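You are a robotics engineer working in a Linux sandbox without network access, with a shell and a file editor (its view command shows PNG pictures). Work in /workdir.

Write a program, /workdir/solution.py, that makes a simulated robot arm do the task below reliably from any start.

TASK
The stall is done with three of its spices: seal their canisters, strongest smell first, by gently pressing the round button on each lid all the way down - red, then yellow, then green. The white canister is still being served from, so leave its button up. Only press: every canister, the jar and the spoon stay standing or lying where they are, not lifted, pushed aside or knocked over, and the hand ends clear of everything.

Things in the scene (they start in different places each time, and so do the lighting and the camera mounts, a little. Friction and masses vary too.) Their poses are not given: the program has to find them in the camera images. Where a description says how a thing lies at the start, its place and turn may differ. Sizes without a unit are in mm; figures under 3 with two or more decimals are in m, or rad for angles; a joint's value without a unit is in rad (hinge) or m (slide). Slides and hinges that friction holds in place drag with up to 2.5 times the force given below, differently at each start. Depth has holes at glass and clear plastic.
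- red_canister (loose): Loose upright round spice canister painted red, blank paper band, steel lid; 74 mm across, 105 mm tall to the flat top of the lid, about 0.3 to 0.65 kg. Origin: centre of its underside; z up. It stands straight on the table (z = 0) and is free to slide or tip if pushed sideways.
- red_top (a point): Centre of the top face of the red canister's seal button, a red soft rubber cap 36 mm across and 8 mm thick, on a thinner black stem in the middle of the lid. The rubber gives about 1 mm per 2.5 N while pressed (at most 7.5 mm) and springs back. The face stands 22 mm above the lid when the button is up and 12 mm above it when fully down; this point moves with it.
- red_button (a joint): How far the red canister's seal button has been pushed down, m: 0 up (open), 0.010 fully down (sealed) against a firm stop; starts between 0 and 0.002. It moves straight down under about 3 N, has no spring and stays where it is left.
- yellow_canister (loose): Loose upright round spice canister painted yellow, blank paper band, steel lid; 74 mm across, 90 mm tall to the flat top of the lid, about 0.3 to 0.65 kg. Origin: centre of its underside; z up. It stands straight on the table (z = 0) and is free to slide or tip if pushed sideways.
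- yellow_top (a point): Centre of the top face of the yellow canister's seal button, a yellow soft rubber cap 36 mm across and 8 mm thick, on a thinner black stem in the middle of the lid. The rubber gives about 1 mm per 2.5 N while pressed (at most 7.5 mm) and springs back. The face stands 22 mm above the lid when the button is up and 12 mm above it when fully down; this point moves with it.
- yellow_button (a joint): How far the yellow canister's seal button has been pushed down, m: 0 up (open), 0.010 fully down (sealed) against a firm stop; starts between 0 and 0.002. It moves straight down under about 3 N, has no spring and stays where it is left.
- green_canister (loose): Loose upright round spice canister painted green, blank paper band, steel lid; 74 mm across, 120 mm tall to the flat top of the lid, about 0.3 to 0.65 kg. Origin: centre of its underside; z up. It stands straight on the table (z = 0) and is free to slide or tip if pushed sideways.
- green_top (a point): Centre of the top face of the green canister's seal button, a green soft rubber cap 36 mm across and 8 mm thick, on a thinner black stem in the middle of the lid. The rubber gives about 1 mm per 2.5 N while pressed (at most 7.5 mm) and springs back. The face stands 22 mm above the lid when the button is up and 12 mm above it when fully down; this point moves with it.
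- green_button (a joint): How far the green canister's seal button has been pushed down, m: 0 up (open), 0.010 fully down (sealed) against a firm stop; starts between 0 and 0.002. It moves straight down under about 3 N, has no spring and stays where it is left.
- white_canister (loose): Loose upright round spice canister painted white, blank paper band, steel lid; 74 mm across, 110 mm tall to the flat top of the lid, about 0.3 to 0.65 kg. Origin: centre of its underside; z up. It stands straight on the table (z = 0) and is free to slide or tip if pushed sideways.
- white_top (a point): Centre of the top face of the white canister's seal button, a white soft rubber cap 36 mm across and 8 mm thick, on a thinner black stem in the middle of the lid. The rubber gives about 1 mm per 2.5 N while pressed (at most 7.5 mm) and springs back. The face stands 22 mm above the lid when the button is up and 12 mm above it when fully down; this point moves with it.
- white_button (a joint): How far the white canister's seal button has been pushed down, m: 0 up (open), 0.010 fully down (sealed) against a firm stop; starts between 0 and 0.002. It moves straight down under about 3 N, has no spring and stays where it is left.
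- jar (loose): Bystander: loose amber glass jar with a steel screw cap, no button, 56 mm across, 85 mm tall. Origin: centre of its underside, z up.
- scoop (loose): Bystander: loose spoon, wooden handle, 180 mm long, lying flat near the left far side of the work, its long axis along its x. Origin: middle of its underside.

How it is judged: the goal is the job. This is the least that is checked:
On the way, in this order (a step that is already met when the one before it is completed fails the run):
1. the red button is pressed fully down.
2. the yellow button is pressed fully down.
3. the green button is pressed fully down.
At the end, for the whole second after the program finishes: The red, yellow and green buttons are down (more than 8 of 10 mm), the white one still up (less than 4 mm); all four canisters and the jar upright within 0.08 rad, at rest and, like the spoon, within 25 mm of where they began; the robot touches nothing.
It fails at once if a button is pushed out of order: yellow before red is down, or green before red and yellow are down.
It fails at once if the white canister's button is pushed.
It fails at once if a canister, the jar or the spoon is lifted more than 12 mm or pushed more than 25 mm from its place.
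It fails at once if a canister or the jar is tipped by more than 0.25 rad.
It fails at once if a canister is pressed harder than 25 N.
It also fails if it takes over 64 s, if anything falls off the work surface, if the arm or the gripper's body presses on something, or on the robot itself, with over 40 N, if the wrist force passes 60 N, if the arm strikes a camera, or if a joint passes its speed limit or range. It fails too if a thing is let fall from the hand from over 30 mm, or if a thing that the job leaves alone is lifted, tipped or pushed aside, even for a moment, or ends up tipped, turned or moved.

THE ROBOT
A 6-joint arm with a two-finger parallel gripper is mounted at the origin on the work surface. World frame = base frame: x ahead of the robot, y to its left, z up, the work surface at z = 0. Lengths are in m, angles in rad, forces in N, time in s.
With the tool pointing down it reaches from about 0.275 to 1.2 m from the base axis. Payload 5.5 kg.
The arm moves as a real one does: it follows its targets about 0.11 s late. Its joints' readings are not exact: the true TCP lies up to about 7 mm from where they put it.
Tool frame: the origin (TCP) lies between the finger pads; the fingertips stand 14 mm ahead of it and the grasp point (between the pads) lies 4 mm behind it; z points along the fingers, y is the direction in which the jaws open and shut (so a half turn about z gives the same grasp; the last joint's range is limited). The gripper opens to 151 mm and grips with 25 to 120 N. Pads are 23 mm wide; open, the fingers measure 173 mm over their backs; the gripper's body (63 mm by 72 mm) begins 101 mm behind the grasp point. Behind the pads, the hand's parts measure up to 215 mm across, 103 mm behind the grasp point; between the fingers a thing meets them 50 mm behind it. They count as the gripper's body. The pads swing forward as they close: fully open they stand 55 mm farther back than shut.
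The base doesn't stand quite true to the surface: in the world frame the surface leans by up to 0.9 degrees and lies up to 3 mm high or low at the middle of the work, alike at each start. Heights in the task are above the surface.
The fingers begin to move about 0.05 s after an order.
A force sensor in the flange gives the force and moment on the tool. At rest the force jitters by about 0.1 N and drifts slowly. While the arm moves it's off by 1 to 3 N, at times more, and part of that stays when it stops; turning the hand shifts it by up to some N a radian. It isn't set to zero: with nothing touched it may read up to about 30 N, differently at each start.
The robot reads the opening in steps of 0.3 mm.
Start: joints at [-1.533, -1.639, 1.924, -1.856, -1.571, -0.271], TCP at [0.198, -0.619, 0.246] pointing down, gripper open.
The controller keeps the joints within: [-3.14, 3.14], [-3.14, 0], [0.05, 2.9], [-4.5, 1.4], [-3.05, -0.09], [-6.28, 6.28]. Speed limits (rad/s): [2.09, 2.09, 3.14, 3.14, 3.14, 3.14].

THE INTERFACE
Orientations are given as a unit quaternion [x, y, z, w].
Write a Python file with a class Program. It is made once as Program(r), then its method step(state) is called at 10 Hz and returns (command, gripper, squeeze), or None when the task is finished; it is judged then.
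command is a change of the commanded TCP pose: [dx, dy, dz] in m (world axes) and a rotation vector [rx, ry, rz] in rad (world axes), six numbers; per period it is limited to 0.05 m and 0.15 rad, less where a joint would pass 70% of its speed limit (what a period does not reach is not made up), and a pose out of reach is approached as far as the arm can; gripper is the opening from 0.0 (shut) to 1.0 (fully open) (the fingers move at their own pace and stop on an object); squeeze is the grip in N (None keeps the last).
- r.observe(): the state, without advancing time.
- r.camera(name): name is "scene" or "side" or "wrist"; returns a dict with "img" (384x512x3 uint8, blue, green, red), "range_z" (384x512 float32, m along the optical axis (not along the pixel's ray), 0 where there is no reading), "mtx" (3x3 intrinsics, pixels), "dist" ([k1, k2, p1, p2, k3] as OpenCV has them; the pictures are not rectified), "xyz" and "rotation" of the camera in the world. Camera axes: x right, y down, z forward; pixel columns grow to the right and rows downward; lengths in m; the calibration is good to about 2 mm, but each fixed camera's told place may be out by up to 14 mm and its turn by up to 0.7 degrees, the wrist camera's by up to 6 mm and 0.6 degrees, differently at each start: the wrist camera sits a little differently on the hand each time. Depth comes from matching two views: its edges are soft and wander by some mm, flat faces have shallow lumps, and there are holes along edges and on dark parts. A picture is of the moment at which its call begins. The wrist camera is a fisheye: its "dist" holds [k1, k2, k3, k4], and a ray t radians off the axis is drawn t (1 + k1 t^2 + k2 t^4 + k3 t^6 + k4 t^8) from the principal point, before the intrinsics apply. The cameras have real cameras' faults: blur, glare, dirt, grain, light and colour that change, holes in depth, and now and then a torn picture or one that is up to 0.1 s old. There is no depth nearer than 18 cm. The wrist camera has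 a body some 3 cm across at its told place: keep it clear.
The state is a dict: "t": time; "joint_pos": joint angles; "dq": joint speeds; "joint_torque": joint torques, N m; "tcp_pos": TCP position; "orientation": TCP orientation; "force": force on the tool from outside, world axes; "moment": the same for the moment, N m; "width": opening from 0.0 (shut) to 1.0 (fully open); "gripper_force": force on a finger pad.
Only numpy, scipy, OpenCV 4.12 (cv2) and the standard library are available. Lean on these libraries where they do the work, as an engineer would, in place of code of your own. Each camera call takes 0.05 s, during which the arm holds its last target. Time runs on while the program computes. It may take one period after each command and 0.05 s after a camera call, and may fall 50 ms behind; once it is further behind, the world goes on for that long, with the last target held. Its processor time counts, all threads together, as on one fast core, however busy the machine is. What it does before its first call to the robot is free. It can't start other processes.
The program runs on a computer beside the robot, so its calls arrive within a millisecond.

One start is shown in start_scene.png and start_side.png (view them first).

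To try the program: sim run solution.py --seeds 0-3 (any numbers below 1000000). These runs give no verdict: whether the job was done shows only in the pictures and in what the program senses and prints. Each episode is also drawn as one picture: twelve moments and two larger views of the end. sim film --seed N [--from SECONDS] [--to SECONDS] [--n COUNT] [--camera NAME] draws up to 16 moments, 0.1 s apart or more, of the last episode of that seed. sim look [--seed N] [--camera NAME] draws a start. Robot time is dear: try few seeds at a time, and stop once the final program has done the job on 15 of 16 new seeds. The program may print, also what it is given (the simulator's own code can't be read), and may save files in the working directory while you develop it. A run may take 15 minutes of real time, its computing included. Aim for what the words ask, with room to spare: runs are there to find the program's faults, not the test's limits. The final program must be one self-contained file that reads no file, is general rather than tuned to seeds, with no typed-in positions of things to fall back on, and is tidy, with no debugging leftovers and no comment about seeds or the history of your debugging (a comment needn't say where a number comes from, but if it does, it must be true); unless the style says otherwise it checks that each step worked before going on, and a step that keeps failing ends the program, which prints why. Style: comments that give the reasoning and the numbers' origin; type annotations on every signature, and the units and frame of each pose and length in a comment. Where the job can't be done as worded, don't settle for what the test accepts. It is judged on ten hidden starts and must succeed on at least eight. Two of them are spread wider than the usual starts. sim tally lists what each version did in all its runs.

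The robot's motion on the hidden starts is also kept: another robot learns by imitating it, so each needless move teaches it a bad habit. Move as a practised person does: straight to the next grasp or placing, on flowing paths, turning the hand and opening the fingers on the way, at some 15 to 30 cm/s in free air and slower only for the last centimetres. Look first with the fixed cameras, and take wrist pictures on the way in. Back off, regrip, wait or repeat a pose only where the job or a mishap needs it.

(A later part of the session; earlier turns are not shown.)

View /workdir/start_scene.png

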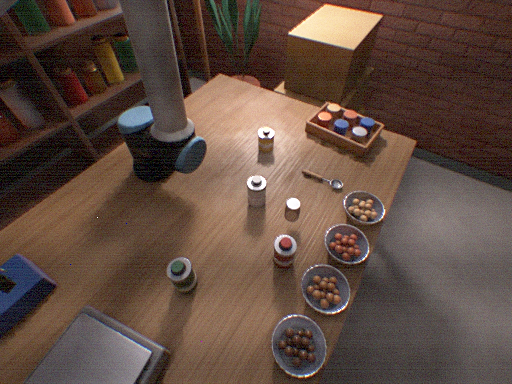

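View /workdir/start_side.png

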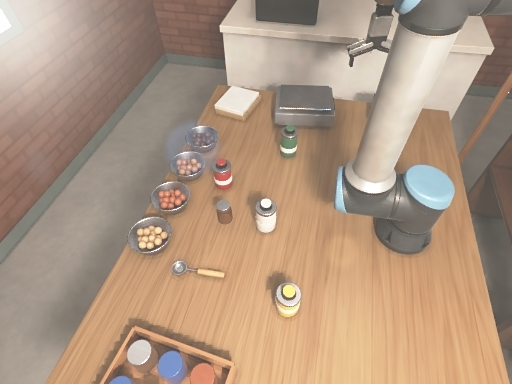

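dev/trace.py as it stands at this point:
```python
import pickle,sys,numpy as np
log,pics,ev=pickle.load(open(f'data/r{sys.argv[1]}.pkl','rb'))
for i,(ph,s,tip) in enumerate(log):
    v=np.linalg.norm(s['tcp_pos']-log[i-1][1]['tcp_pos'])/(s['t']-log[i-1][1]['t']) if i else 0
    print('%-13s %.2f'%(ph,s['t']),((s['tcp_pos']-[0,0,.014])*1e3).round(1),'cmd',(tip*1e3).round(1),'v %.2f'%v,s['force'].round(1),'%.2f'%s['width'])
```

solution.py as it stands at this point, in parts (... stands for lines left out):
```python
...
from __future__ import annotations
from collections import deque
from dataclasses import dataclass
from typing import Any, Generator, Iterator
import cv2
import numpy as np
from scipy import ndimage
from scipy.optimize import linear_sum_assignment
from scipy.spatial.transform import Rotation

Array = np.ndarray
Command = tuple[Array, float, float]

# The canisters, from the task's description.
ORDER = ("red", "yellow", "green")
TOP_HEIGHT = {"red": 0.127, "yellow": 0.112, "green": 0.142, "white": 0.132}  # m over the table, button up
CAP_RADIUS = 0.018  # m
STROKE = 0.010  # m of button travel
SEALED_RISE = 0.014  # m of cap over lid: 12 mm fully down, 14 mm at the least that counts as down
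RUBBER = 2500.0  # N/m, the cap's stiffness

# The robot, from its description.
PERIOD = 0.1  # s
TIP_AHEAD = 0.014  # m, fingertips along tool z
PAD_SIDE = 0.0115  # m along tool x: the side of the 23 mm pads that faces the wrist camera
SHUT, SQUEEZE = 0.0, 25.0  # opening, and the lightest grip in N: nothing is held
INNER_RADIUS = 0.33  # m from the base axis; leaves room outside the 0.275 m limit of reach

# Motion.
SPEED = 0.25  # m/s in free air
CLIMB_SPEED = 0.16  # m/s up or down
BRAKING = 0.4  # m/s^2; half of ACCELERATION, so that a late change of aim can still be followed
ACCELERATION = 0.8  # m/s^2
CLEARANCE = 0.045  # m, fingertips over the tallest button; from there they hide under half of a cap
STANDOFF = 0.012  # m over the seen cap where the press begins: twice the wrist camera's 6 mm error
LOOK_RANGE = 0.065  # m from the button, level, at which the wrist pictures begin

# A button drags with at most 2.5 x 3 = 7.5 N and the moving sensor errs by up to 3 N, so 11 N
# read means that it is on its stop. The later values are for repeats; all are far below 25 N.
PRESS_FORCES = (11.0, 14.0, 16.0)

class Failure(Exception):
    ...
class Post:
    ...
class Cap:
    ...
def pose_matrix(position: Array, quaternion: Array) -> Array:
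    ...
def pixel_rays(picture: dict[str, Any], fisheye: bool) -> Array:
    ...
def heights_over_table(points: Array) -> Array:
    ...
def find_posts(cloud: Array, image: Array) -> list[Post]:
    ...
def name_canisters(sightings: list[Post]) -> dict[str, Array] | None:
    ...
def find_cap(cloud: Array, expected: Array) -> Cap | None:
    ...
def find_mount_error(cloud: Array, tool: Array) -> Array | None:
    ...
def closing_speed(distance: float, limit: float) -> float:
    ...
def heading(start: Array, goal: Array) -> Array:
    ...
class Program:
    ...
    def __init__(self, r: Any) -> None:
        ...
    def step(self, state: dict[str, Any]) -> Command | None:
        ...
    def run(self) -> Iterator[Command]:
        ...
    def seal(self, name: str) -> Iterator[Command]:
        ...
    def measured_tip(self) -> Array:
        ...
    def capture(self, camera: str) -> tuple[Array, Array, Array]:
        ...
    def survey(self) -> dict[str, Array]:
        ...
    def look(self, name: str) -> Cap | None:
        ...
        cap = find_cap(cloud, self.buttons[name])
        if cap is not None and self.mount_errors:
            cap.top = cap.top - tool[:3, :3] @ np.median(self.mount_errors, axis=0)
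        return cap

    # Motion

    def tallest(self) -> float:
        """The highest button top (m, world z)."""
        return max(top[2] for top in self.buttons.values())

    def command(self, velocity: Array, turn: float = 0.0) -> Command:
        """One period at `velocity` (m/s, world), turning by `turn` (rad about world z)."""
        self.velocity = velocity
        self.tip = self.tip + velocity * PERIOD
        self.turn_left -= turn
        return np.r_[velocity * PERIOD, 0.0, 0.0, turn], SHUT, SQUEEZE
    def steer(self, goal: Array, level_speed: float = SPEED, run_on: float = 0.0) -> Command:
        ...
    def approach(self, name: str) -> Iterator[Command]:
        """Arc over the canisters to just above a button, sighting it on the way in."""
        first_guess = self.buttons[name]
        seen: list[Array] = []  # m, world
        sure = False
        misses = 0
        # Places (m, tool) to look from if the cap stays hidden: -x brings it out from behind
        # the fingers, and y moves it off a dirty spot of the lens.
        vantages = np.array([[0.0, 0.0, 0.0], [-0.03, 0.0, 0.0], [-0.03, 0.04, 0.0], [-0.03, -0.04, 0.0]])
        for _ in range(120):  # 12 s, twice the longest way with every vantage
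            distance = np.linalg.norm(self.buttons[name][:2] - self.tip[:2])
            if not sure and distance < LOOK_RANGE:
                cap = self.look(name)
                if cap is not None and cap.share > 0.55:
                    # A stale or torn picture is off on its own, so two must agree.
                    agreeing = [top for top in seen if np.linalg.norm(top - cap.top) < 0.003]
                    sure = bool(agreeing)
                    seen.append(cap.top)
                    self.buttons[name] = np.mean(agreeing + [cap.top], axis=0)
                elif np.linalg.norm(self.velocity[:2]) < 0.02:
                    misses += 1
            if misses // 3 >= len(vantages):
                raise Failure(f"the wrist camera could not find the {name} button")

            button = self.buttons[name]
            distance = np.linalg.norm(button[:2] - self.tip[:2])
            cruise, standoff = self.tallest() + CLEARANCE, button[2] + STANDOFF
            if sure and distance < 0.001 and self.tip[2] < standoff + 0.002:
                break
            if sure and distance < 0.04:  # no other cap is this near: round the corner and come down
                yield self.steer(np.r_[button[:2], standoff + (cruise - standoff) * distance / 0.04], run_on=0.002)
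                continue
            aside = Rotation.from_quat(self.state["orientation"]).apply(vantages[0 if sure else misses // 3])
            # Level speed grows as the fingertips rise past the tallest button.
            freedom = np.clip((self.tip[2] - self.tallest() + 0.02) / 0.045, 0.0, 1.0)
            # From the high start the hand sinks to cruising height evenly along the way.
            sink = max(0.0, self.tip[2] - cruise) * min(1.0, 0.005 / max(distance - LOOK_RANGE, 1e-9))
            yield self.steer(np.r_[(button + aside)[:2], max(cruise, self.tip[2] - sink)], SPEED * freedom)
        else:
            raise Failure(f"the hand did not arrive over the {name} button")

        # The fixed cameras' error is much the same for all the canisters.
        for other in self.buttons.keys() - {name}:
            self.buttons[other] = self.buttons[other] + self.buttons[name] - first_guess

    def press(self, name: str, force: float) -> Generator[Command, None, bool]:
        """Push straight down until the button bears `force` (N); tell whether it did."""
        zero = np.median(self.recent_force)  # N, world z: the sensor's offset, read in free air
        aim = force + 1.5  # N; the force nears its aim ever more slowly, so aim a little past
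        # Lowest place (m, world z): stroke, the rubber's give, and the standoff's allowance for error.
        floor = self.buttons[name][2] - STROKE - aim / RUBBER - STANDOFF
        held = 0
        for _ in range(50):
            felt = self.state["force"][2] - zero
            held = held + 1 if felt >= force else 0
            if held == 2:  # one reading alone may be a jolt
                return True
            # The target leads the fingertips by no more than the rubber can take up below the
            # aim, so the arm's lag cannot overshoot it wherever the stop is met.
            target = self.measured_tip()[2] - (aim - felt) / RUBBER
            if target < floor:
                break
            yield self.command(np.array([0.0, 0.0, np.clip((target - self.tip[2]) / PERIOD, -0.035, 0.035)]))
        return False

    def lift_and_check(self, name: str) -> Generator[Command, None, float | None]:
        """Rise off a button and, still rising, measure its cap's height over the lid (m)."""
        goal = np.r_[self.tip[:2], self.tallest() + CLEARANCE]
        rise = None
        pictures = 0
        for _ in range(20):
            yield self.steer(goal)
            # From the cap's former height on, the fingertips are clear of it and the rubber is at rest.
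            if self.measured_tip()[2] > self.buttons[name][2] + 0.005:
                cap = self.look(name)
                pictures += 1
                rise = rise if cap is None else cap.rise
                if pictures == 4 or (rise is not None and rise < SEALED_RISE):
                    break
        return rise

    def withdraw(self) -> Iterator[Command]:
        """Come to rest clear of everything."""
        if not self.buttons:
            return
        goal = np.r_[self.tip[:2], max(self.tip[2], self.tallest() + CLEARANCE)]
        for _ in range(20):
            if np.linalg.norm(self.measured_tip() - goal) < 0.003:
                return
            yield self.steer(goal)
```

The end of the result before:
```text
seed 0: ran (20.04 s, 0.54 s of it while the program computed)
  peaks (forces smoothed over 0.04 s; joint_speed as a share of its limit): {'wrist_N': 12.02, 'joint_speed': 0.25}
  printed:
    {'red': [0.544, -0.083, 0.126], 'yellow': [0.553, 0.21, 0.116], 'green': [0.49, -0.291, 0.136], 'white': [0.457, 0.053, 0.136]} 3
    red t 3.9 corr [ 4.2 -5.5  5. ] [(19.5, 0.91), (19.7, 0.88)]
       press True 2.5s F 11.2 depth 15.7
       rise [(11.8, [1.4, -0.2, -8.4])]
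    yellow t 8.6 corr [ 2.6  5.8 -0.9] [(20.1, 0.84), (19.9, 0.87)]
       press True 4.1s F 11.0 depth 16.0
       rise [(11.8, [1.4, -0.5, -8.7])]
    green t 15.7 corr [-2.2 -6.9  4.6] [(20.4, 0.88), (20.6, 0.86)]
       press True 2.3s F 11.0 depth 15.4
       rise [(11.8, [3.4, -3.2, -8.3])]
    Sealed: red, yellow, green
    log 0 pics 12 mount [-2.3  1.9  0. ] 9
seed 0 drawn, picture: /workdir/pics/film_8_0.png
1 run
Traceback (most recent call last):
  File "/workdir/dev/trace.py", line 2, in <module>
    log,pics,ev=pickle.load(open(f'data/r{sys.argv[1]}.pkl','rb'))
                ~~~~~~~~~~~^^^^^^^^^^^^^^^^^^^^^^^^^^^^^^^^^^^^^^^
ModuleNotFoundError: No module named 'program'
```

```bash
cd /workdir; sed -i 's/^import pickle,sys,numpy as np/import pickle,sys,numpy as np\nsys.path.insert(0,".");import solution;sys.modules["program"]=solution/' dev/trace.py; python3 dev/trace.py 0
```

View /workdir/pics/film_8_0.png

```text
app red       0.00 [ 197.5 -619.3  232. ] cmd [ 201.9 -612.5  231.9] v 0.00 [ 2.5  4.3 -7.2] 1.00
app red       0.79 [ 198.5 -617.8  232. ] cmd [ 210.6 -599.1  231.6] v 0.00 [ 1.3  4.  -7.7] 0.97
app red       0.89 [ 203.1 -610.7  231.8] cmd [ 223.6 -579.   231.1] v 0.08 [ 0.9  2.4 -8.7] 0.89
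app red       0.99 [ 212.1 -596.9  231.4] cmd [ 237.2 -558.   230.6] v 0.16 [ 1.1  3.7 -8.1] 0.79
app red       1.09 [ 224.5 -577.9  231.1] cmd [ 250.8 -537.   230.1] v 0.23 [ 1.   4.  -7.3] 0.66
app red       1.19 [ 238.  -557.2  230.7] cmd [ 264.4 -516.   229.6] v 0.25 [ 1.5  3.9 -7.8] 0.53
app red       1.29 [ 251.6 -536.2  230.2] cmd [ 278.  -495.   229.1] v 0.25 [-0.8  3.2 -7.7] 0.43
app red       1.39 [ 265.2 -515.2  229.7] cmd [ 291.5 -474.   228.5] v 0.25 [ 0.3  5.5 -8.1] 0.32
app red       1.49 [ 278.8 -494.3  229.2] cmd [ 305.1 -453.1  227.9] v 0.25 [ 0.8  5.1 -7.2] 0.22
app red       1.59 [ 292.4 -473.3  228.6] cmd [ 318.7 -432.1  227.3] v 0.25 [-0.9  5.5 -6.6] 0.11
app red       1.69 [ 306.  -452.3  228. ] cmd [ 332.3 -411.1  226.6] v 0.25 [-0.7  3.4 -8.3] 0.01
app red       1.79 [ 319.6 -431.3  227.4] cmd [ 345.9 -390.1  225.9] v 0.25 [-2.4  4.7 -8.4] 0.00
app red       1.89 [ 333.2 -410.3  226.7] cmd [ 359.5 -369.1  225.2] v 0.25 [ 0.5  4.2 -6.9] 0.00
app red       1.99 [ 346.7 -389.4  226. ] cmd [ 373.1 -348.1  224.4] v 0.25 [-1.3  4.4 -7.3] 0.00
app red       2.09 [ 360.3 -368.4  225.2] cmd [ 386.7 -327.1  223.5] v 0.25 [-1.9  4.  -7.7] 0.00
app red       2.19 [ 373.9 -347.4  224.4] cmd [ 400.2 -306.2  222.6] v 0.25 [-3.3  3.6 -7.6] -0.00
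app red       2.29 [ 387.5 -326.4  223.5] cmd [ 413.8 -285.2  221.5] v 0.25 [-1.8  4.2 -6.8] 0.00
app red       2.39 [ 401.1 -305.5  222.6] cmd [ 427.4 -264.2  220.4] v 0.25 [-3.5  2.2 -8.3] 0.00
app red       2.49 [ 414.7 -284.5  221.5] cmd [ 441.  -243.2  219. ] v 0.25 [-4.7  3.  -8.3] -0.00
app red       2.59 [ 428.2 -263.5  220.3] cmd [ 454.6 -222.2  217.5] v 0.25 [-4.9  2.6 -7.3] 0.00
app red       2.69 [ 441.8 -242.6  219. ] cmd [ 468.2 -201.2  215.7] v 0.25 [-4.6  2.7 -7.7] 0.00
app red       2.79 [ 455.4 -221.6  217.4] cmd [ 481.8 -180.2  213.4] v 0.25 [-3.4  3.  -8.4] 0.00
app red       2.89 [ 469.  -200.6  215.6] cmd [ 495.4 -159.3  210.1] v 0.25 [-4.4  0.5 -6.4] 0.00
app red       2.99 [ 482.6 -179.7  213.2] cmd [ 508.9 -138.3  205. ] v 0.25 [-4.9  0.  -6.9] 0.00
app red       3.09 [ 496.2 -158.7  209.7] cmd [ 520.3 -120.7  193. ] v 0.25 [-4.6  4.2 -6.3] 0.00
app red       3.19 [ 509.4 -138.6  203.5] cmd [ 531.3 -108.3  184.9] v 0.25 [-4.9  0.9 -5.5] -0.00
app red       3.34 [ 522.1 -119.   191.9] cmd [539.7 -98.9 174.4] v 0.17 [-5.9 -0.3 -7.3] 0.00
app red       3.49 [ 532.7 -107.   183.1] cmd [545.4 -92.6 163.4] v 0.12 [-5.9  1.6 -6.7] 0.00
app red       3.59 [539.7 -99.2 173.8] cmd [548.4 -89.2 153.4] v 0.14 [-5.6  2.1 -7. ] -0.00
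app red       3.69 [545.  -93.1 163.2] cmd [548.6 -89.  145.6] v 0.13 [-5.3  0.8 -7.1] -0.00
app red       3.79 [547.7 -89.8 153.4] cmd [548.6 -89.  141.5] v 0.11 [-5.   0.9 -7. ] -0.00
press red     3.89 [548.4 -89.  146.1] cmd [548.6 -89.  140.6] v 0.07 [-5.   1.5 -8.2] 0.00
press red     3.99 [548.4 -88.9 142. ] cmd [548.6 -89.  137.1] v 0.04 [-5.7  2.1 -7. ] 0.00
press red     4.09 [548.6 -89.  140. ] cmd [548.6 -89.  135.2] v 0.02 [-5.3  1.5 -6.6] -0.00
press red     4.19 [548.6 -88.9 137.3] cmd [548.6 -89.  132.2] v 0.03 [-5.4  1.  -7.2] 0.00
press red     4.29 [548.6 -89.  134.9] cmd [548.6 -89.  129.9] v 0.02 [-5.5  1.3 -7. ] 0.00
press red     4.39 [548.6 -89.  132.2] cmd [548.6 -89.  127. ] v 0.03 [-6.   1.5 -7.4] 0.00
press red     4.49 [548.6 -89.  129.7] cmd [548.6 -89.  124.7] v 0.02 [-5.3  1.6 -7. ] -0.00
press red     4.59 [548.6 -89.  127.1] cmd [548.6 -89.  123.3] v 0.03 [-5.8  1.9 -4.1] 0.00
press red     4.69 [548.8 -89.  125.1] cmd [548.6 -89.  122.5] v 0.02 [-7.6  2.2 -1. ] 0.00
press red     4.79 [548.8 -89.  123.7] cmd [548.6 -89.  120.9] v 0.01 [-7.5  2.3 -1.6] 0.00
press red     4.89 [548.8 -89.  122.6] cmd [548.6 -89.  120. ] v 0.01 [-7.3  2.7 -1.2] 0.00
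press red     4.99 [548.8 -89.  121.3] cmd [548.6 -89.  118.6] v 0.01 [-7.   2.4 -1.2] 0.00
press red     5.09 [548.8 -89.  120.2] cmd [548.6 -89.  117.4] v 0.01 [-7.5  2.8 -1.4] 0.00
press red     5.19 [548.8 -89.  118.9] cmd [548.6 -89.  116.4] v 0.01 [-7.7  1.9 -0.9] 0.00
press red     5.29 [548.8 -89.  117.8] cmd [548.6 -89.  115.4] v 0.01 [-7.3  2.6 -0.4] 0.00
press red     5.39 [548.9 -89.  116.8] cmd [548.6 -89.  115.3] v 0.01 [-8.1  3.7  1.7] 0.00
press red     5.49 [549.  -89.  116.1] cmd [548.6 -89.  115.4] v 0.01 [-8.2  3.2  3.7] 0.00
press red     5.59 [549.  -89.1 115.9] cmd [548.6 -89.  115.2] v 0.00 [-9.   3.5  3.7] 0.00
press red     5.69 [549.  -89.1 115.9] cmd [548.6 -89.  115.3] v 0.00 [-8.7  3.4  3.9] 0.00
press red     5.79 [549.  -89.1 115.9] cmd [548.6 -89.  115.4] v 0.00 [-8.5  3.3  4.2] 0.00
press red     5.89 [549.  -89.1 115.9] cmd [548.6 -89.  115.3] v 0.00 [-8.8  3.5  3.9] 0.00
press red     5.99 [549.  -89.1 116. ] cmd [548.6 -89.  115.2] v 0.00 [-8.4  3.8  3.5] 0.00
press red     6.09 [549.  -89.1 115.9] cmd [548.6 -89.  115.2] v 0.00 [-8.4  3.5  3.7] 0.00
press red     6.19 [549.  -89.1 115.8] cmd [548.6 -89.  115. ] v 0.00 [-8.6  3.6  3.6] 0.00
press red     6.29 [549.  -89.1 115.8] cmd [548.6 -89.  115.2] v 0.00 [-8.7  3.4  4. ] 0.00
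lift red      6.39 [549.  -89.1 115.7] cmd [548.6 -89.  123.4] v 0.00 [-8.5  3.5  4.2] 0.00
lift red      6.49 [548.8 -89.  117.5] cmd [548.6 -89.  139.4] v 0.02 [-7.7  2.9 -2.1] 0.00
lift red      6.59 [548.3 -88.8 125.5] cmd [548.6 -89.  155.4] v 0.08 [ -6.    0.8 -10.1] 0.00
app yellow    6.69 [548.5 -88.9 140. ] cmd [548.8 -81.  170.4] v 0.15 [-3.   1.4 -7.5] 0.00
app yellow    6.84 [548.8 -87.2 157.8] cmd [549.3 -65.5 182.9] v 0.12 [-5.  -0.3 -8.7] 0.00
app yellow    6.94 [549.  -78.8 170.6] cmd [549.9 -44.4 189.7] v 0.15 [-5.5 -0.1 -7. ] 0.00
app yellow    7.04 [549.8 -63.5 182.3] cmd [550.7 -19.4 189.6] v 0.19 [-5.5 -0.7 -5.7] 0.00
app yellow    7.14 [550.6 -42.7 188.6] cmd [551.5   5.6 189.5] v 0.22 [-5.7  0.9 -4.3] 0.00
app yellow    7.24 [551.2 -18.4 189.6] cmd [552.2  30.6 189.4] v 0.24 [-4.9  1.4 -8.7] 0.00
app yellow    7.34 [551.8   6.6 189.5] cmd [553.   55.6 189.2] v 0.25 [-3.4 -0.1 -7. ] 0.00
app yellow    7.44 [552.5  31.6 189.4] cmd [553.7  80.6 189. ] v 0.25 [-6.4  2.6 -8.1] 0.00
app yellow    7.54 [553.3  56.6 189.2] cmd [554.5 105.6 188.7] v 0.25 [-5.1  2.  -8.1] -0.00
app yellow    7.64 [554.1  81.5 189. ] cmd [555.2 130.6 188.3] v 0.25 [-5.7  0.2 -7.9] -0.00
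app yellow    7.74 [554.8 106.5 188.7] cmd [555.9 152.9 186.9] v 0.25 [-5.9  1.6 -7. ] 0.00
app yellow    7.84 [555.5 130.9 188.1] cmd [557.2 172.3 185.8] v 0.24 [-4.7  1.5 -6.8] -0.00
app yellow    7.99 [556.3 155.9 186.7] cmd [558.4 187.7 181.1] v 0.17 [-7.  -1.3 -7.8] 0.00
app yellow    8.14 [557.6 174.6 184.9] cmd [559.2 199.1 169.9] v 0.13 [-6.4 -0.5 -6.5] 0.00
app yellow    8.24 [558.8 187.6 179.7] cmd [559.8 206.6 157.5] v 0.14 [-5.2  1.3 -5.6] -0.00
app yellow    8.34 [559.5 198.6 169.2] cmd [560.  209.8 145.7] v 0.15 [-5.9  0.7 -5.3] -0.00
app yellow    8.44 [559.9 205.8 157.1] cmd [560.  209.8 136.3] v 0.14 [-6.3  1.2 -7. ] -0.00
app yellow    8.54 [560.  209.1 145.7] cmd [560.  209.8 130.8] v 0.12 [-5.3  2.  -7.6] -0.00
press yellow  8.64 [559.9 209.7 136.7] cmd [560.  209.8 131.4] v 0.09 [-5.7  0.1 -7.7] 0.00
press yellow  8.74 [559.7 209.8 131.8] cmd [560.  209.8 127.9] v 0.05 [-5.   1.3 -7.8] 0.00
press yellow  8.84 [560.  209.8 130.6] cmd [560.  209.8 125.8] v 0.01 [-5.5  1.5 -6.6] 0.00
press yellow  8.94 [560.  209.8 128. ] cmd [560.  209.8 122.9] v 0.03 [-6.1  0.8 -7.2] -0.00
press yellow  9.04 [560.1 209.8 125.6] cmd [560.  209.8 120.7] v 0.02 [-5.9  0.8 -6.6] 0.00
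press yellow  9.14 [560.  209.8 122.9] cmd [560.  209.8 118.1] v 0.03 [-5.1  1.5 -6.6] 0.00
press yellow  9.24 [560.  209.8 120.5] cmd [560.  209.8 115.6] v 0.02 [-5.6  1.4 -6.9] -0.00
press yellow  9.34 [560.1 209.8 118. ] cmd [560.  209.8 113. ] v 0.03 [-4.6  1.6 -7. ] -0.00
press yellow  9.44 [560.1 209.8 115.5] cmd [560.  209.8 111.7] v 0.03 [-6.6  1.8 -3.9] 0.00
press yellow  9.54 [560.1 209.9 113.4] cmd [560.  209.8 110. ] v 0.02 [-6.8  1.4 -3. ] 0.00
press yellow  9.64 [560.2 209.9 111.8] cmd [560.  209.8 108.8] v 0.02 [-6.7  0.7 -2. ] 0.00
press yellow  9.74 [560.2 209.9 110.3] cmd [560.  209.8 107.1] v 0.02 [-7.4  1.4 -2.4] 0.00
press yellow  9.84 [560.2 209.9 108.9] cmd [560.  209.8 106.1] v 0.01 [-7.   1.5 -1.6] 0.00
press yellow  9.94 [560.2 209.9 107.5] cmd [560.  209.8 104.4] v 0.01 [-7.   1.9 -2.2] 0.00
press yellow  10.04 [560.2 209.9 106.2] cmd [560.  209.8 103.4] v 0.01 [-7.9  2.2 -1.6] 0.00
press yellow  10.14 [560.3 209.9 104.9] cmd [560.  209.8 103.2] v 0.01 [-8.2  2.6  1.4] 0.00
press yellow  10.24 [560.4 209.9 104.1] cmd [560.  209.8 103.3] v 0.01 [-9.1  2.   3.7] 0.00
press yellow  10.34 [560.4 210.  103.9] cmd [560.  209.8 103.2] v 0.00 [-9.2  1.6  3.8] 0.00
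press yellow  10.44 [560.4 210.  103.9] cmd [560.  209.8 103.4] v 0.00 [-9.3  1.9  4.1] 0.00
press yellow  10.54 [560.4 210.  103.9] cmd [560.  209.8 103.3] v 0.00 [-9.1  1.8  3.9] 0.00
press yellow  10.64 [560.4 210.  104. ] cmd [560.  209.8 103.2] v 0.00 [-9.4  1.6  3.8] 0.00
press yellow  10.74 [560.5 210.  103.9] cmd [560.  209.8 103.4] v 0.00 [-9.2  1.6  4.1] 0.00
press yellow  10.84 [560.5 209.9 103.9] cmd [560.  209.8 103.3] v 0.00 [-9.1  1.8  3.9] 0.00
press yellow  10.94 [560.4 209.9 104. ] cmd [560.  209.8 103.3] v 0.00 [-9.2  1.8  3.9] 0.00
press yellow  11.04 [560.4 209.9 103.9] cmd [560.  209.8 103.3] v 0.00 [-9.4  1.9  3.9] 0.00
press yellow  11.14 [560.5 209.9 103.9] cmd [560.  209.8 103.3] v 0.00 [-9.6  1.6  4. ] 0.00
press yellow  11.24 [560.4 210.  103.9] cmd [560.  209.8 103.1] v 0.00 [-9.2  1.9  3.5] 0.00
press yellow  11.34 [560.4 209.9 103.9] cmd [560.  209.8 103.1] v 0.00 [-9.4  2.1  3.7] 0.00
press yellow  11.44 [560.4 209.9 103.8] cmd [560.  209.8 103.1] v 0.00 [-9.5  1.8  3.9] 0.00
press yellow  11.54 [560.4 210.  103.8] cmd [560.  209.8 103.1] v 0.00 [-9.5  1.9  3.9] 0.00
press yellow  11.64 [560.4 209.9 103.8] cmd [560.  209.8 103.3] v 0.00 [-9.8  1.8  4.3] 0.00
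press yellow  11.74 [560.4 209.9 103.8] cmd [560.  209.8 103.2] v 0.00 [-9.4  1.8  3.9] 0.00
press yellow  11.84 [560.4 209.9 103.9] cmd [560.  209.8 103.2] v 0.00 [-9.5  1.7  3.8] 0.00
press yellow  11.94 [560.5 210.  103.8] cmd [560.  209.8 103.2] v 0.00 [-9.2  2.3  3.9] 0.00
press yellow  12.04 [560.4 209.9 103.8] cmd [560.  209.8 103.2] v 0.00 [-9.3  1.9  4. ] 0.00
press yellow  12.14 [560.4 210.  103.8] cmd [560.  209.8 103.1] v 0.00 [-9.2  1.9  3.7] 0.00
press yellow  12.24 [560.5 209.9 103.8] cmd [560.  209.8 103.1] v 0.00 [-9.3  2.   3.8] 0.00
press yellow  12.34 [560.4 209.9 103.8] cmd [560.  209.8 103.1] v 0.00 [-9.3  2.   4. ] 0.00
press yellow  12.44 [560.5 210.  103.8] cmd [560.  209.8 103.2] v 0.00 [-9.6  2.5  4.2] 0.00
press yellow  12.54 [560.4 210.  103.8] cmd [560.  209.8 103.2] v 0.00 [-9.3  2.   3.9] 0.00
press yellow  12.64 [560.4 210.  103.8] cmd [560.  209.8 103.3] v 0.00 [-9.2  2.1  4.2] 0.00
lift yellow   12.74 [560.4 209.9 103.9] cmd [560.  209.8 111.4] v 0.00 [-9.2  2.1  4.1] 0.00
lift yellow   12.84 [560.2 209.9 105.6] cmd [560.  209.8 127.4] v 0.02 [-7.7  1.9 -1.4] 0.00
lift yellow   12.94 [559.7 209.8 113.5] cmd [560.  209.8 143.4] v 0.08 [-5.5  0.8 -9.5] 0.00
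app green     13.04 [560.  209.8 128.1] cmd [559.  201.9 159.4] v 0.15 [-4.6  0.6 -7.3] 0.00
app green     13.19 [559.9 207.9 146.1] cmd [557.  186.3 173.4] v 0.12 [-5.1  2.8 -8.9] -0.00
app green     13.29 [558.8 199.6 159.8] cmd [554.2 164.1 183. ] v 0.16 [-4.7  2.7 -8.8] -0.00
app green     13.39 [557.1 183.9 173.1] cmd [551.1 139.3 185. ] v 0.21 [-4.2  2.4 -7. ] -0.00
app green     13.49 [554.6 162.3 181.9] cmd [547.9 114.5 185. ] v 0.23 [-6.7  2.9 -6.7] -0.00
app green     13.59 [551.4 138.1 184.7] cmd [544.8  89.7 185. ] v 0.25 [-4.9  1.8 -8.3] 0.00
app green     13.69 [548.2 113.3 185.1] cmd [541.6  64.9 185. ] v 0.25 [-4.9  2.7 -7.4] 0.00
app green     13.79 [545.   88.5 185.1] cmd [538.5  40.1 185. ] v 0.25 [-6.6 -0.4 -6.2] 0.00
app green     13.89 [541.8  63.7 185. ] cmd [535.4  15.3 185. ] v 0.25 [-5.7  1.1 -8. ] 0.00
app green     13.99 [538.6  38.9 185. ] cmd [532.2  -9.5 185. ] v 0.25 [-6.8  2.  -5.2] 0.00
app green     14.09 [535.5  14.2 185. ] cmd [529.1 -34.3 185. ] v 0.25 [-7.   2.4 -5.9] 0.00
app green     14.19 [532.4 -10.6 185. ] cmd [525.9 -59.1 185. ] v 0.25 [-5.7  1.9 -7.8] -0.00
app green     14.29 [529.3 -35.4 185. ] cmd [522.8 -83.9 185. ] v 0.25 [-4.9  2.6 -6.8] 0.00
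app green     14.39 [526.1 -60.2 185. ] cmd [ 519.6 -108.7  185. ] v 0.25 [-4.9  1.  -7.5] 0.00
app green     14.49 [523. -85. 185.] cmd [ 516.5 -133.5  185. ] v 0.25 [-5.3  2.7 -6.9] 0.00
app green     14.59 [ 519.8 -109.8  185. ] cmd [ 513.3 -158.3  185. ] v 0.25 [-4.9  2.2 -7.8] 0.00
app green     14.69 [ 516.7 -134.6  185. ] cmd [ 510.2 -183.1  185. ] v 0.25 [-5.2  1.5 -7.4] -0.00
app green     14.79 [ 513.5 -159.4  185. ] cmd [ 507.  -207.9  185. ] v 0.25 [-5.3  1.4 -6.5] 0.00
app green     14.89 [ 510.4 -184.2  185. ] cmd [ 504.  -231.6  184.9] v 0.25 [-6.1  0.6 -8.2] 0.00
app green     14.99 [ 507.2 -208.7  185. ] cmd [ 501.2 -252.5  189.1] v 0.25 [-6.2  1.4 -7.2] 0.00
app green     15.14 [ 503.6 -234.8  185.8] cmd [ 498.6 -269.5  189.3] v 0.18 [-6.7  3.7 -8.4] -0.00
app green     15.29 [ 500.9 -255.3  189. ] cmd [ 496.5 -283.   182.4] v 0.14 [-5.1  3.6 -7.8] -0.00
app green     15.39 [ 498.9 -269.8  187.9] cmd [ 495.2 -291.8  172.9] v 0.15 [-4.5  0.5 -5.6] 0.00
app green     15.49 [ 496.9 -282.6  181.6] cmd [ 494.4 -296.8  164.1] v 0.14 [-5.9  0.8 -5.8] 0.00
app green     15.59 [ 495.4 -291.3  172.7] cmd [ 494.4 -297.3  157.3] v 0.13 [-5.   0.2 -7. ] 0.00
press green   15.69 [ 494.6 -295.9  164.2] cmd [ 494.4 -297.3  159. ] v 0.10 [-4.7  0.5 -7.7] 0.00
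press green   15.79 [ 494.1 -296.9  158.7] cmd [ 494.4 -297.3  155.5] v 0.06 [-5.1  1.7 -8.8] -0.00
press green   15.89 [ 494.3 -297.3  158. ] cmd [ 494.4 -297.3  153.3] v 0.01 [-5.3  1.5 -6.6] 0.00
press green   15.99 [ 494.4 -297.4  155.6] cmd [ 494.4 -297.3  150.8] v 0.02 [-5.9  1.5 -6.8] 0.00
press green   16.09 [ 494.4 -297.4  153.2] cmd [ 494.4 -297.3  148.4] v 0.02 [-5.1  1.8 -6.7] -0.00
press green   16.19 [ 494.4 -297.4  150.7] cmd [ 494.4 -297.3  145.7] v 0.02 [-4.6  1.1 -7.3] 0.00
press green   16.29 [ 494.4 -297.4  148.2] cmd [ 494.4 -297.3  143.4] v 0.02 [-5.4  0.8 -6.9] -0.00
press green   16.39 [ 494.4 -297.4  145.7] cmd [ 494.4 -297.3  140.8] v 0.03 [-6.   0.7 -6.9] 0.00
press green   16.49 [ 494.4 -297.4  143.2] cmd [ 494.4 -297.3  138.3] v 0.02 [-5.1  1.4 -7.2] 0.00
press green   16.59 [ 494.4 -297.4  140.8] cmd [ 494.4 -297.3  137. ] v 0.02 [-6.3  2.  -4.1] 0.00
press green   16.69 [ 494.5 -297.5  138.7] cmd [ 494.4 -297.3  135.6] v 0.02 [-7.2  3.2 -2.5] 0.00
press green   16.79 [ 494.5 -297.5  137.2] cmd [ 494.4 -297.3  134. ] v 0.01 [-6.4  2.6 -2.9] 0.00
press green   16.89 [ 494.5 -297.5  135.8] cmd [ 494.4 -297.3  132.9] v 0.01 [-5.5  2.3 -1.9] 0.00
press green   16.99 [ 494.5 -297.4  134.3] cmd [ 494.4 -297.3  131.4] v 0.01 [-6.1  2.3 -2.1] 0.00
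press green   17.09 [ 494.5 -297.5  133.1] cmd [ 494.4 -297.3  130.5] v 0.01 [-6.1  2.9 -1.1] 0.00
press green   17.19 [ 494.5 -297.5  131.7] cmd [ 494.4 -297.3  128.7] v 0.01 [-6.1  2.9 -2.3] 0.00
press green   17.29 [ 494.6 -297.5  130.6] cmd [ 494.4 -297.3  128.4] v 0.01 [-6.7  3.  -0.2] 0.00
press green   17.39 [ 494.6 -297.5  129.5] cmd [ 494.4 -297.3  128.3] v 0.01 [-6.6  3.4  2.4] 0.00
press green   17.49 [ 494.7 -297.6  129.1] cmd [ 494.4 -297.3  128.3] v 0.00 [-7.4  3.4  3.2] 0.00
press green   17.59 [ 494.7 -297.6  129. ] cmd [ 494.4 -297.3  128.2] v 0.00 [-7.5  3.9  3.3] 0.00
press green   17.69 [ 494.7 -297.6  129. ] cmd [ 494.4 -297.3  128.1] v 0.00 [-7.6  3.7  3.2] 0.00
press green   17.79 [ 494.7 -297.7  128.9] cmd [ 494.4 -297.3  128.2] v 0.00 [-7.8  3.8  3.5] 0.00
press green   17.89 [ 494.7 -297.7  128.9] cmd [ 494.4 -297.3  128.3] v 0.00 [-7.9  4.2  3.8] 0.00
lift green    17.99 [ 494.7 -297.6  128.9] cmd [ 494.4 -297.3  136.4] v 0.00 [-7.7  4.1  3.8] 0.00
lift green    18.09 [ 494.5 -297.4  130.6] cmd [ 494.4 -297.3  152.4] v 0.02 [-7.3  3.  -1.2] 0.00
lift green    18.19 [ 494.2 -297.2  138.5] cmd [ 494.4 -297.3  167.7] v 0.08 [ -6.9  -0.5 -10. ] 0.00
lift green    18.29 [ 494.3 -297.3  152.9] cmd [ 494.4 -297.3  179.1] v 0.14 [-4.4  0.8 -7.4] -0.00
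lift green    18.44 [ 494.5 -297.5  169.4] cmd [ 494.4 -297.3  186.4] v 0.11 [-6.2  2.  -8.2] 0.00
lift green    18.54 [ 494.4 -297.4  178.8] cmd [ 494.4 -297.3  189.5] v 0.09 [-5.9  1.6 -6.7] 0.00
lift green    18.64 [ 494.5 -297.5  185.9] cmd [ 494.4 -297.3  189.5] v 0.07 [-6.   1.9 -7.2] 0.00
lift green    18.74 [ 494.5 -297.5  189.1] cmd [ 494.4 -297.3  189.5] v 0.03 [-5.8  1.  -7.1] 0.00
```

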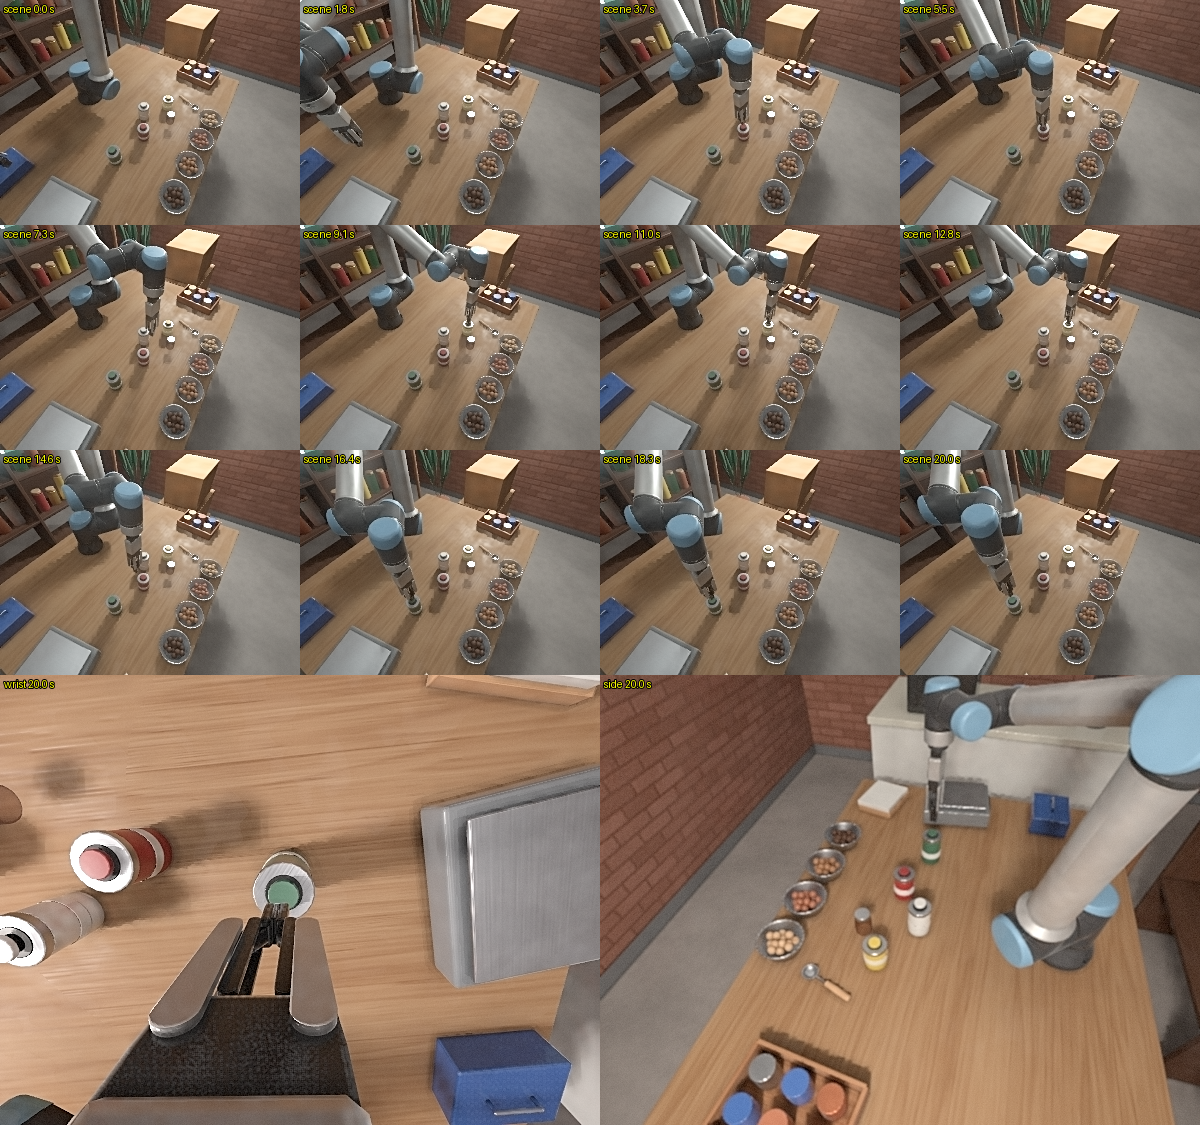

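```bash
cd /workdir; python3 - <<'E'
s=open('solution.py').read()
def rep(a,b,n=1):
    global s
    assert s.count(a)==n,(a,s.count(a))
    s=s.replace(a,b)
rep('''CAP_RADIUS =''','''TALLEST = max(TOP_HEIGHT.values())
CAP_RADIUS =''')
rep('''# The robot, from its description.''','''# The robot, from its description unless said otherwise.''')
rep('''INNER_RADIUS =''','''ARM_STIFFNESS = 18000.0  # N/m; measured: under 11 N the tool stays about 0.6 mm short of its target
INNER_RADIUS =''')
rep('''CLEARANCE = 0.045  # m, fingertips over the tallest button; from there they hide under half of a cap
''','''PRESS_SPEED = 0.03  # m/s at most, for the last centimetre and the stroke
# World z of the travelling fingertips, m. The table's lean and the arm's error take at most 16 mm
# of the 45 mm, and from this height the fingers hide less than half of a cap right below them.
CRUISE = TALLEST + 0.045
''')
rep('''    def tallest(self) -> float:
        """The highest button top (m, world z)."""
        return max(top[2] for top in self.buttons.values())

''','')
rep('''            cruise, standoff = self.tallest() + CLEARANCE, button[2] + STANDOFF
''','''            standoff = button[2] + STANDOFF
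''')
rep("(cruise - standoff) * distance / 0.04], run_on=0.002)","(CRUISE - standoff) * distance / 0.04], run_on=0.002)")
rep("self.tip[2] - self.tallest() + 0.02","self.tip[2] - TALLEST + 0.02")
rep("max(0.0, self.tip[2] - cruise) * min(1.0, 0.005 / max(distance - LOOK_RANGE, 1e-9))","(self.tip[2] - CRUISE) * SPEED * PERIOD / max(distance, SPEED * PERIOD)")
rep("max(cruise, self.tip[2] - sink)], SPEED","CRUISE + max(0.0, self.tip[2] - CRUISE - sink) * (self.tip[2] > CRUISE)], SPEED")
rep('''            sink = (self.tip[2] - CRUISE) * SPEED * PERIOD / max(distance, SPEED * PERIOD)
''','''            excess = max(0.0, self.tip[2] - CRUISE) * (1.0 - SPEED * PERIOD / max(distance, SPEED * PERIOD))
''')
rep("CRUISE + max(0.0, self.tip[2] - CRUISE - sink) * (self.tip[2] > CRUISE)]","CRUISE + excess]")
rep("np.r_[self.tip[:2], self.tallest() + CLEARANCE]","np.r_[self.tip[:2], CRUISE]")
rep('''        if not self.buttons:
            return
''','')
rep("max(self.tip[2], self.tallest() + CLEARANCE)","max(self.tip[2], CRUISE)")
rep('''        # The fixed cameras' error is much the same for all the canisters.
        for other in self.buttons.keys() - {name}:
            self.buttons[other] = self.buttons[other] + self.buttons[name] - first_guess
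''','''        # Much of the fixed cameras' error is common to all the canisters.
        for other in self.buttons.keys() - {name}:
            self.buttons[other][:2] += self.buttons[name][:2] - first_guess[:2]
''')
rep('''        floor = self.buttons[name][2] - STROKE''','''        top = self.buttons[name][2]
        floor = top - STROKE''')
rep('''        # Lowest place (m, world z): stroke, the rubber's give, and the standoff's allowance for error.
        top = self.buttons[name][2]
''','''        top = self.buttons[name][2]  # m, world z
        # Lowest place (m, world z): stroke, the rubber's give, and the standoff's allowance for error.
''')
rep('''            target = self.measured_tip()[2] - (aim - felt) / RUBBER
            if target < floor:
                break
            yield self.command(np.array([0.0, 0.0, np.clip((target - self.tip[2]) / PERIOD, -0.035, 0.035)]))''','''            target = self.measured_tip()[2] - (aim - felt) / RUBBER - aim / ARM_STIFFNESS
            target = min(target, top + STANDOFF / 3)  # no need to wait for the arm while still above the cap
            if target < floor:
                break
            speed = np.clip((target - self.tip[2]) / PERIOD, -PRESS_SPEED, PRESS_SPEED)
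            yield self.command(np.array([0.0, 0.0, speed]))''')
open('solution.py','w').write(s)
E
cat solution.py dev/tail.py > dev/dbg.py; sim run dev/dbg.py --seeds 1-4; python3 dev/trace.py 1 | sed -n 15,70p
```

```text
seed 1: ran (13.52 s, 0.12 s of it while the program computed)
  peaks (forces smoothed over 0.04 s; joint_speed as a share of its limit): {'wrist_N': 13.71, 'joint_speed': 0.24}
  printed:
    {'red': [0.456, -0.307, 0.12], 'yellow': [0.552, 0.219, 0.111], 'green': [0.677, 0.121, 0.142], 'white': [0.52, -0.093, 0.125]} 3
    red t 2.6 corr [-1.1 -4.2  7.1] [(20.7, 0.91), (20.5, 0.86)]
       press True 1.5s F 12.6 depth 14.4
       rise [(11.7, [3.4, -1.3, -8.8])]
    yellow t 7.3 corr [ 1.1 10.4  7. ] [(21.5, 0.89), (21.7, 0.92)]
       press True 1.3s F 12.7 depth 15.3
       rise [(11.8, [2.9, -0.4, -9.7])]
    green t 10.2 corr [ 1.1 -1.5  6.6] [(21.7, 0.93), (21.7, 0.86)]
       press True 1.4s F 11.8 depth 14.9
       rise [(11.6, [2.3, -1.5, -9.8])]
    Sealed: red, yellow, green
    log 1 pics 12 mount [-2.4 -3.   0. ] 9
seed 2: ran (14.08 s, 0.13 s of it while the program computed)
  peaks (forces smoothed over 0.04 s; joint_speed as a share of its limit): {'wrist_N': 13.26, 'joint_speed': 0.26}
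  printed:
    {'red': [0.568, 0.011, 0.12], 'yellow': [0.666, -0.149, 0.103], 'green': [0.499, 0.246, 0.14], 'white': [0.683, 0.229, 0.131]} 3
    red t 3.8 corr [-0.6 -9.7  8. ] [(20.7, 0.9), (20.7, 0.88)]
       press True 1.2s F 11.6 depth 11.9
       rise [(11.8, [1.1, 2.0, -8.5])]
    yellow t 6.8 corr [-0.9  2.3  9.7] [(20.4, 0.86), (20.5, 0.9)]
       press True 1.2s F 12.9 depth 12.3
       rise [(12.0, [2.1, 0.0, -8.8])]
    green t 10.7 corr [1.9 4.6 6.5] [(21.7, 0.62), (21.9, 0.46), (21.6, 0.7)]
       press True 1.4s F 11.6 depth 12.3
       rise [(11.8, [1.7, -1.7, -9.5])]
    Sealed: red, yellow, green
    log 3 pics 13 mount [-3.7  2.4  0. ] 10
seed 3: ran (17.23 s, 0.13 s of it while the program computed)
  peaks (forces smoothed over 0.04 s; joint_speed as a share of its limit): {'wrist_N': 13.55, 'joint_speed': 0.32}
  printed:
    {'red': [0.514, 0.252, 0.124], 'yellow': [0.428, -0.339, 0.103], 'green': [0.658, 0.076, 0.14], 'white': [0.599, -0.059, 0.128]} 3
    red t 4.6 corr [ 3.5  1.5 11.4] [(21.1, 0.88), (21.1, 0.88)]
       press True 1.5s F 12.0 depth 17.1
       rise [(11.6, [3.0, -0.6, -9.6])]
    yellow t 9.6 corr [-3.6 -8.9 10.4] [(20.2, 0.84), (20.3, 0.83)]
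       press True 1.4s F 12.5 depth 15.4
       rise [(11.9, [2.7, -2.9, -8.3])]
    green t 13.9 corr [4.4 4.9 9.7] [(22.0, 0.88), (21.9, 0.89)]
       press True 1.4s F 11.9 depth 17.1
       rise [(11.8, [1.0, 0.8, -10.1])]
    Sealed: red, yellow, green
    log 4 pics 12 mount [0.5 0.5 0. ] 9
seed 4: ran (13.63 s, 0.08 s of it while the program computed)
  peaks (forces smoothed over 0.04 s; joint_speed as a share of its limit): {'wrist_N': 14.11, 'joint_speed': 0.26}
  printed:
    {'red': [0.566, -0.039, 0.123], 'yellow': [0.535, -0.174, 0.107], 'green': [0.409, 0.229, 0.143], 'white': [0.422, -0.193, 0.129]} 3
    red t 3.6 corr [ 8.1 -0.4  1.2] [(19.8, 0.9), (19.8, 0.9)]
       press True 1.2s F 12.5 depth 8.5
       rise [(11.7, [3.1, -0.9, -8.1])]
    yellow t 6.5 corr [-3.7  0.7  2.1] [(21.2, 0.8), (21.2, 0.83)]
       press True 1.3s F 12.5 depth 10.4
       rise [(12.0, [3.3, -2.1, -9.4])]
    green t 10.4 corr [ 2.4  5.4 -0. ] [(21.7, 0.56), (21.5, 0.57)]
       press True 1.2s F 12.0 depth 10.4
       rise [None, (11.8, [0.7, 0.1, -9.7])]
    Sealed: red, yellow, green
    log 2 pics 13 mount [1.1 1.  0. ] 10
seed 1 drawn, picture: /workdir/pics/film_12_1.png
seed 2 drawn, picture: /workdir/pics/film_12_2.png
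seed 3 drawn, picture: /workdir/pics/film_12_3.png
seed 4 drawn, picture: /workdir/pics/film_12_4.png
4 run
app red       1.68 [ 388.3 -389.3  198.8] cmd [ 418.5 -352.4  193.4] v 0.25 [ 0.5  0.6 -1.5] 0.00
app red       1.77 [ 404.1 -370.3  196.1] cmd [ 431.1 -338.1  190.5] v 0.25 [ 1.1  0.8 -2. ] 0.00
app red       1.93 [ 420.5 -350.4  192.9] cmd [ 441.1 -326.9  183.1] v 0.17 [ 2.7 -0.3 -0.9] 0.00
app red       2.08 [ 432.8 -336.6  189.1] cmd [ 448.4 -318.6  172. ] v 0.13 [ 2.6  0.2 -1. ] 0.00
app red       2.17 [ 441.2 -327.2  182. ] cmd [ 453.1 -313.3  160.2] v 0.14 [ 4.3  2.9 -1.3] -0.00
app red       2.27 [ 448.2 -319.2  171.4] cmd [ 454.9 -311.3  149.5] v 0.15 [ 3.9  2.1 -0.2] -0.00
app red       2.38 [ 452.6 -314.   159.9] cmd [ 454.9 -311.3  141.3] v 0.13 [ 2.7  2.7 -0.7] 0.00
app red       2.48 [ 454.5 -311.7  149.6] cmd [ 454.9 -311.3  137.2] v 0.11 [ 2.7  1.8 -2.3] -0.00
press red     2.58 [ 454.8 -311.2  141.9] cmd [ 454.9 -311.3  134.2] v 0.08 [ 2.5  2.6 -2.4] -0.00
press red     2.67 [ 454.8 -311.2  137.3] cmd [ 454.9 -311.3  131.2] v 0.05 [ 2.7  1.5 -1.3] 0.00
press red     2.77 [ 454.9 -311.3  134.1] cmd [ 454.9 -311.3  128.5] v 0.03 [ 1.8  1.7 -0.9] 0.00
press red     2.88 [ 454.9 -311.3  131.2] cmd [ 454.9 -311.3  125.5] v 0.03 [ 2.3  2.1 -1.5] 0.00
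press red     2.98 [ 454.9 -311.3  128.4] cmd [ 454.9 -311.3  122.6] v 0.03 [ 1.5  1.6 -1.5] 0.00
press red     3.08 [ 455.  -311.3  125.5] cmd [ 454.9 -311.3  121.2] v 0.03 [1.5 2.6 2.3] 0.00
press red     3.17 [ 455.1 -311.4  123.1] cmd [ 454.9 -311.3  120.1] v 0.02 [1.3 3.6 5.3] 0.00
press red     3.27 [ 455.1 -311.4  121.6] cmd [ 454.9 -311.3  118.5] v 0.02 [1.3 3.9 5.1] 0.00
press red     3.38 [ 455.1 -311.5  120.3] cmd [ 454.9 -311.3  117.3] v 0.01 [0.5 4.2 5.4] 0.00
press red     3.48 [ 455.1 -311.5  118.9] cmd [ 454.9 -311.3  115.9] v 0.01 [1.4 4.1 5.6] 0.00
press red     3.58 [ 455.1 -311.5  117.6] cmd [ 454.9 -311.3  114.5] v 0.01 [1.5 4.2 5.1] 0.00
press red     3.67 [ 455.1 -311.4  116.2] cmd [ 454.9 -311.3  113. ] v 0.01 [0.8 4.  5. ] 0.00
press red     3.77 [ 455.1 -311.4  114.8] cmd [ 454.9 -311.3  112. ] v 0.01 [0.9 5.  6.1] 0.00
press red     3.88 [ 455.2 -311.5  113.6] cmd [ 454.9 -311.3  112. ] v 0.01 [0.1 5.9 9. ] 0.00
press red     3.98 [ 455.2 -311.6  112.8] cmd [ 454.9 -311.3  112.2] v 0.01 [-0.3  5.9 11.2] 0.00
lift red      4.08 [ 455.2 -311.6  112.7] cmd [ 454.9 -311.3  120.3] v 0.00 [-0.4  6.1 11.3] 0.00
lift red      4.17 [ 455.1 -311.4  114.5] cmd [ 454.9 -311.3  136.3] v 0.02 [1.  4.4 5.9] 0.00
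lift red      4.28 [ 454.8 -311.1  122.4] cmd [ 454.9 -311.3  152.3] v 0.08 [ 3.2  2.  -3.9] 0.00
app yellow    4.38 [ 454.9 -311.2  137. ] cmd [ 456.4 -303.5  167.7] v 0.15 [ 3.1  1.3 -1. ] -0.00
app yellow    4.53 [ 455.3 -309.6  154.8] cmd [ 459.2 -288.   181. ] v 0.12 [ 3.8  1.2 -3.5] 0.00
app yellow    4.62 [ 456.9 -301.3  168. ] cmd [ 463.  -266.6  189. ] v 0.16 [ 4.1 -0.2 -1.9] 0.00
app yellow    4.72 [ 459.9 -286.1  180.4] cmd [ 467.5 -242.3  189.6] v 0.20 [ 2.8 -0.3 -0.3] 0.00
app yellow    4.83 [ 463.8 -265.3  187.8] cmd [ 471.9 -217.7  189.4] v 0.22 [ 2.4  1.4 -1.3] 0.00
app yellow    4.92 [ 468.1 -241.3  189.5] cmd [ 476.4 -193.1  189.3] v 0.24 [ 1.8  1.2 -2.7] 0.00
app yellow    5.03 [ 472.4 -216.7  189.5] cmd [ 480.9 -168.5  189.2] v 0.25 [ 1.9  0.3 -1.9] 0.00
app yellow    5.12 [ 476.9 -192.1  189.4] cmd [ 485.3 -143.9  189. ] v 0.25 [ 3.1  0.2 -1.2] 0.00
app yellow    5.22 [ 481.3 -167.5  189.2] cmd [ 489.8 -119.3  188.9] v 0.25 [ 2.6  2.6 -1.6] 0.00
app yellow    5.33 [ 485.8 -142.9  189. ] cmd [494.2 -94.7 188.7] v 0.25 [ 0.7  0.6 -1.2] 0.00
app yellow    5.42 [ 490.3 -118.3  188.9] cmd [498.7 -70.1 188.6] v 0.25 [ 2.   0.6 -3.5] 0.00
app yellow    5.53 [494.7 -93.8 188.8] cmd [503.2 -45.5 188.5] v 0.25 [ 3.2  0.9 -0.6] 0.00
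app yellow    5.62 [499.2 -69.2 188.6] cmd [507.6 -20.9 188.3] v 0.25 [ 1.4  2.  -1.7] -0.00
app yellow    5.72 [503.7 -44.6 188.5] cmd [512.1   3.7 188.2] v 0.25 [ 2.1  1.9 -2.5] -0.00
app yellow    5.83 [508.1 -20.  188.3] cmd [516.6  28.3 188.1] v 0.25 [ 1.7  1.5 -2.1] -0.00
app yellow    5.92 [512.6   4.6 188.2] cmd [521.   52.9 187.9] v 0.25 [ 1.2  2.1 -3.5] 0.00
app yellow    6.03 [517.   29.2 188.1] cmd [525.5  77.5 187.8] v 0.25 [ 2.7  0.7 -1.6] 0.00
app yellow    6.12 [521.5  53.7 188. ] cmd [530.  102.1 187.6] v 0.25 [ 2.6  2.3 -1.9] -0.00
app yellow    6.22 [526.   78.3 187.8] cmd [534.4 126.7 187.5] v 0.25 [ 1.9  2.9 -1.3] -0.00
app yellow    6.33 [530.4 102.9 187.7] cmd [538.9 151.1 187.4] v 0.25 [ 1.4  0.8 -3.2] -0.00
app yellow    6.42 [534.9 127.5 187.6] cmd [542.8 173.3 187.2] v 0.25 [ 3.9  2.6 -1.3] 0.00
app yellow    6.58 [539.6 154.6 187.4] cmd [545.9 191.7 187.1] v 0.18 [ 0.9  0.4 -1.1] 0.00
app yellow    6.72 [543.3 176.2 187.2] cmd [548.4 206.3 180. ] v 0.15 [ 1.9 -1.5 -1.2] 0.00
app yellow    6.83 [546.3 191.8 185.8] cmd [550.1 216.7 168. ] v 0.16 [ 1.8  1.8 -2. ] -0.00
app yellow    6.92 [548.7 205.9 178.8] cmd [551.2 223.2 155.1] v 0.16 [ 1.3  2.6 -0.9] -0.00
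app yellow    7.03 [550.3 216.1 167.4] cmd [551.6 225.4 143.2] v 0.15 [ 2.   1.9 -1. ] -0.00
app yellow    7.12 [551.2 222.4 154.8] cmd [551.6 225.4 134.2] v 0.14 [ 1.7  3.2 -0.3] -0.00
app yellow    7.22 [551.4 224.9 143.3] cmd [551.6 225.4 129.2] v 0.12 [ 2.1  1.1 -3. ] -0.00
press yellow  7.33 [551.4 225.3 134.7] cmd [551.6 225.4 126.2] v 0.09 [ 1.8  1.  -1.7] -0.00
press yellow  7.42 [551.4 225.3 129.4] cmd [551.6 225.4 123.2] v 0.05 [ 1.8  1.5 -1.8] 0.00
```

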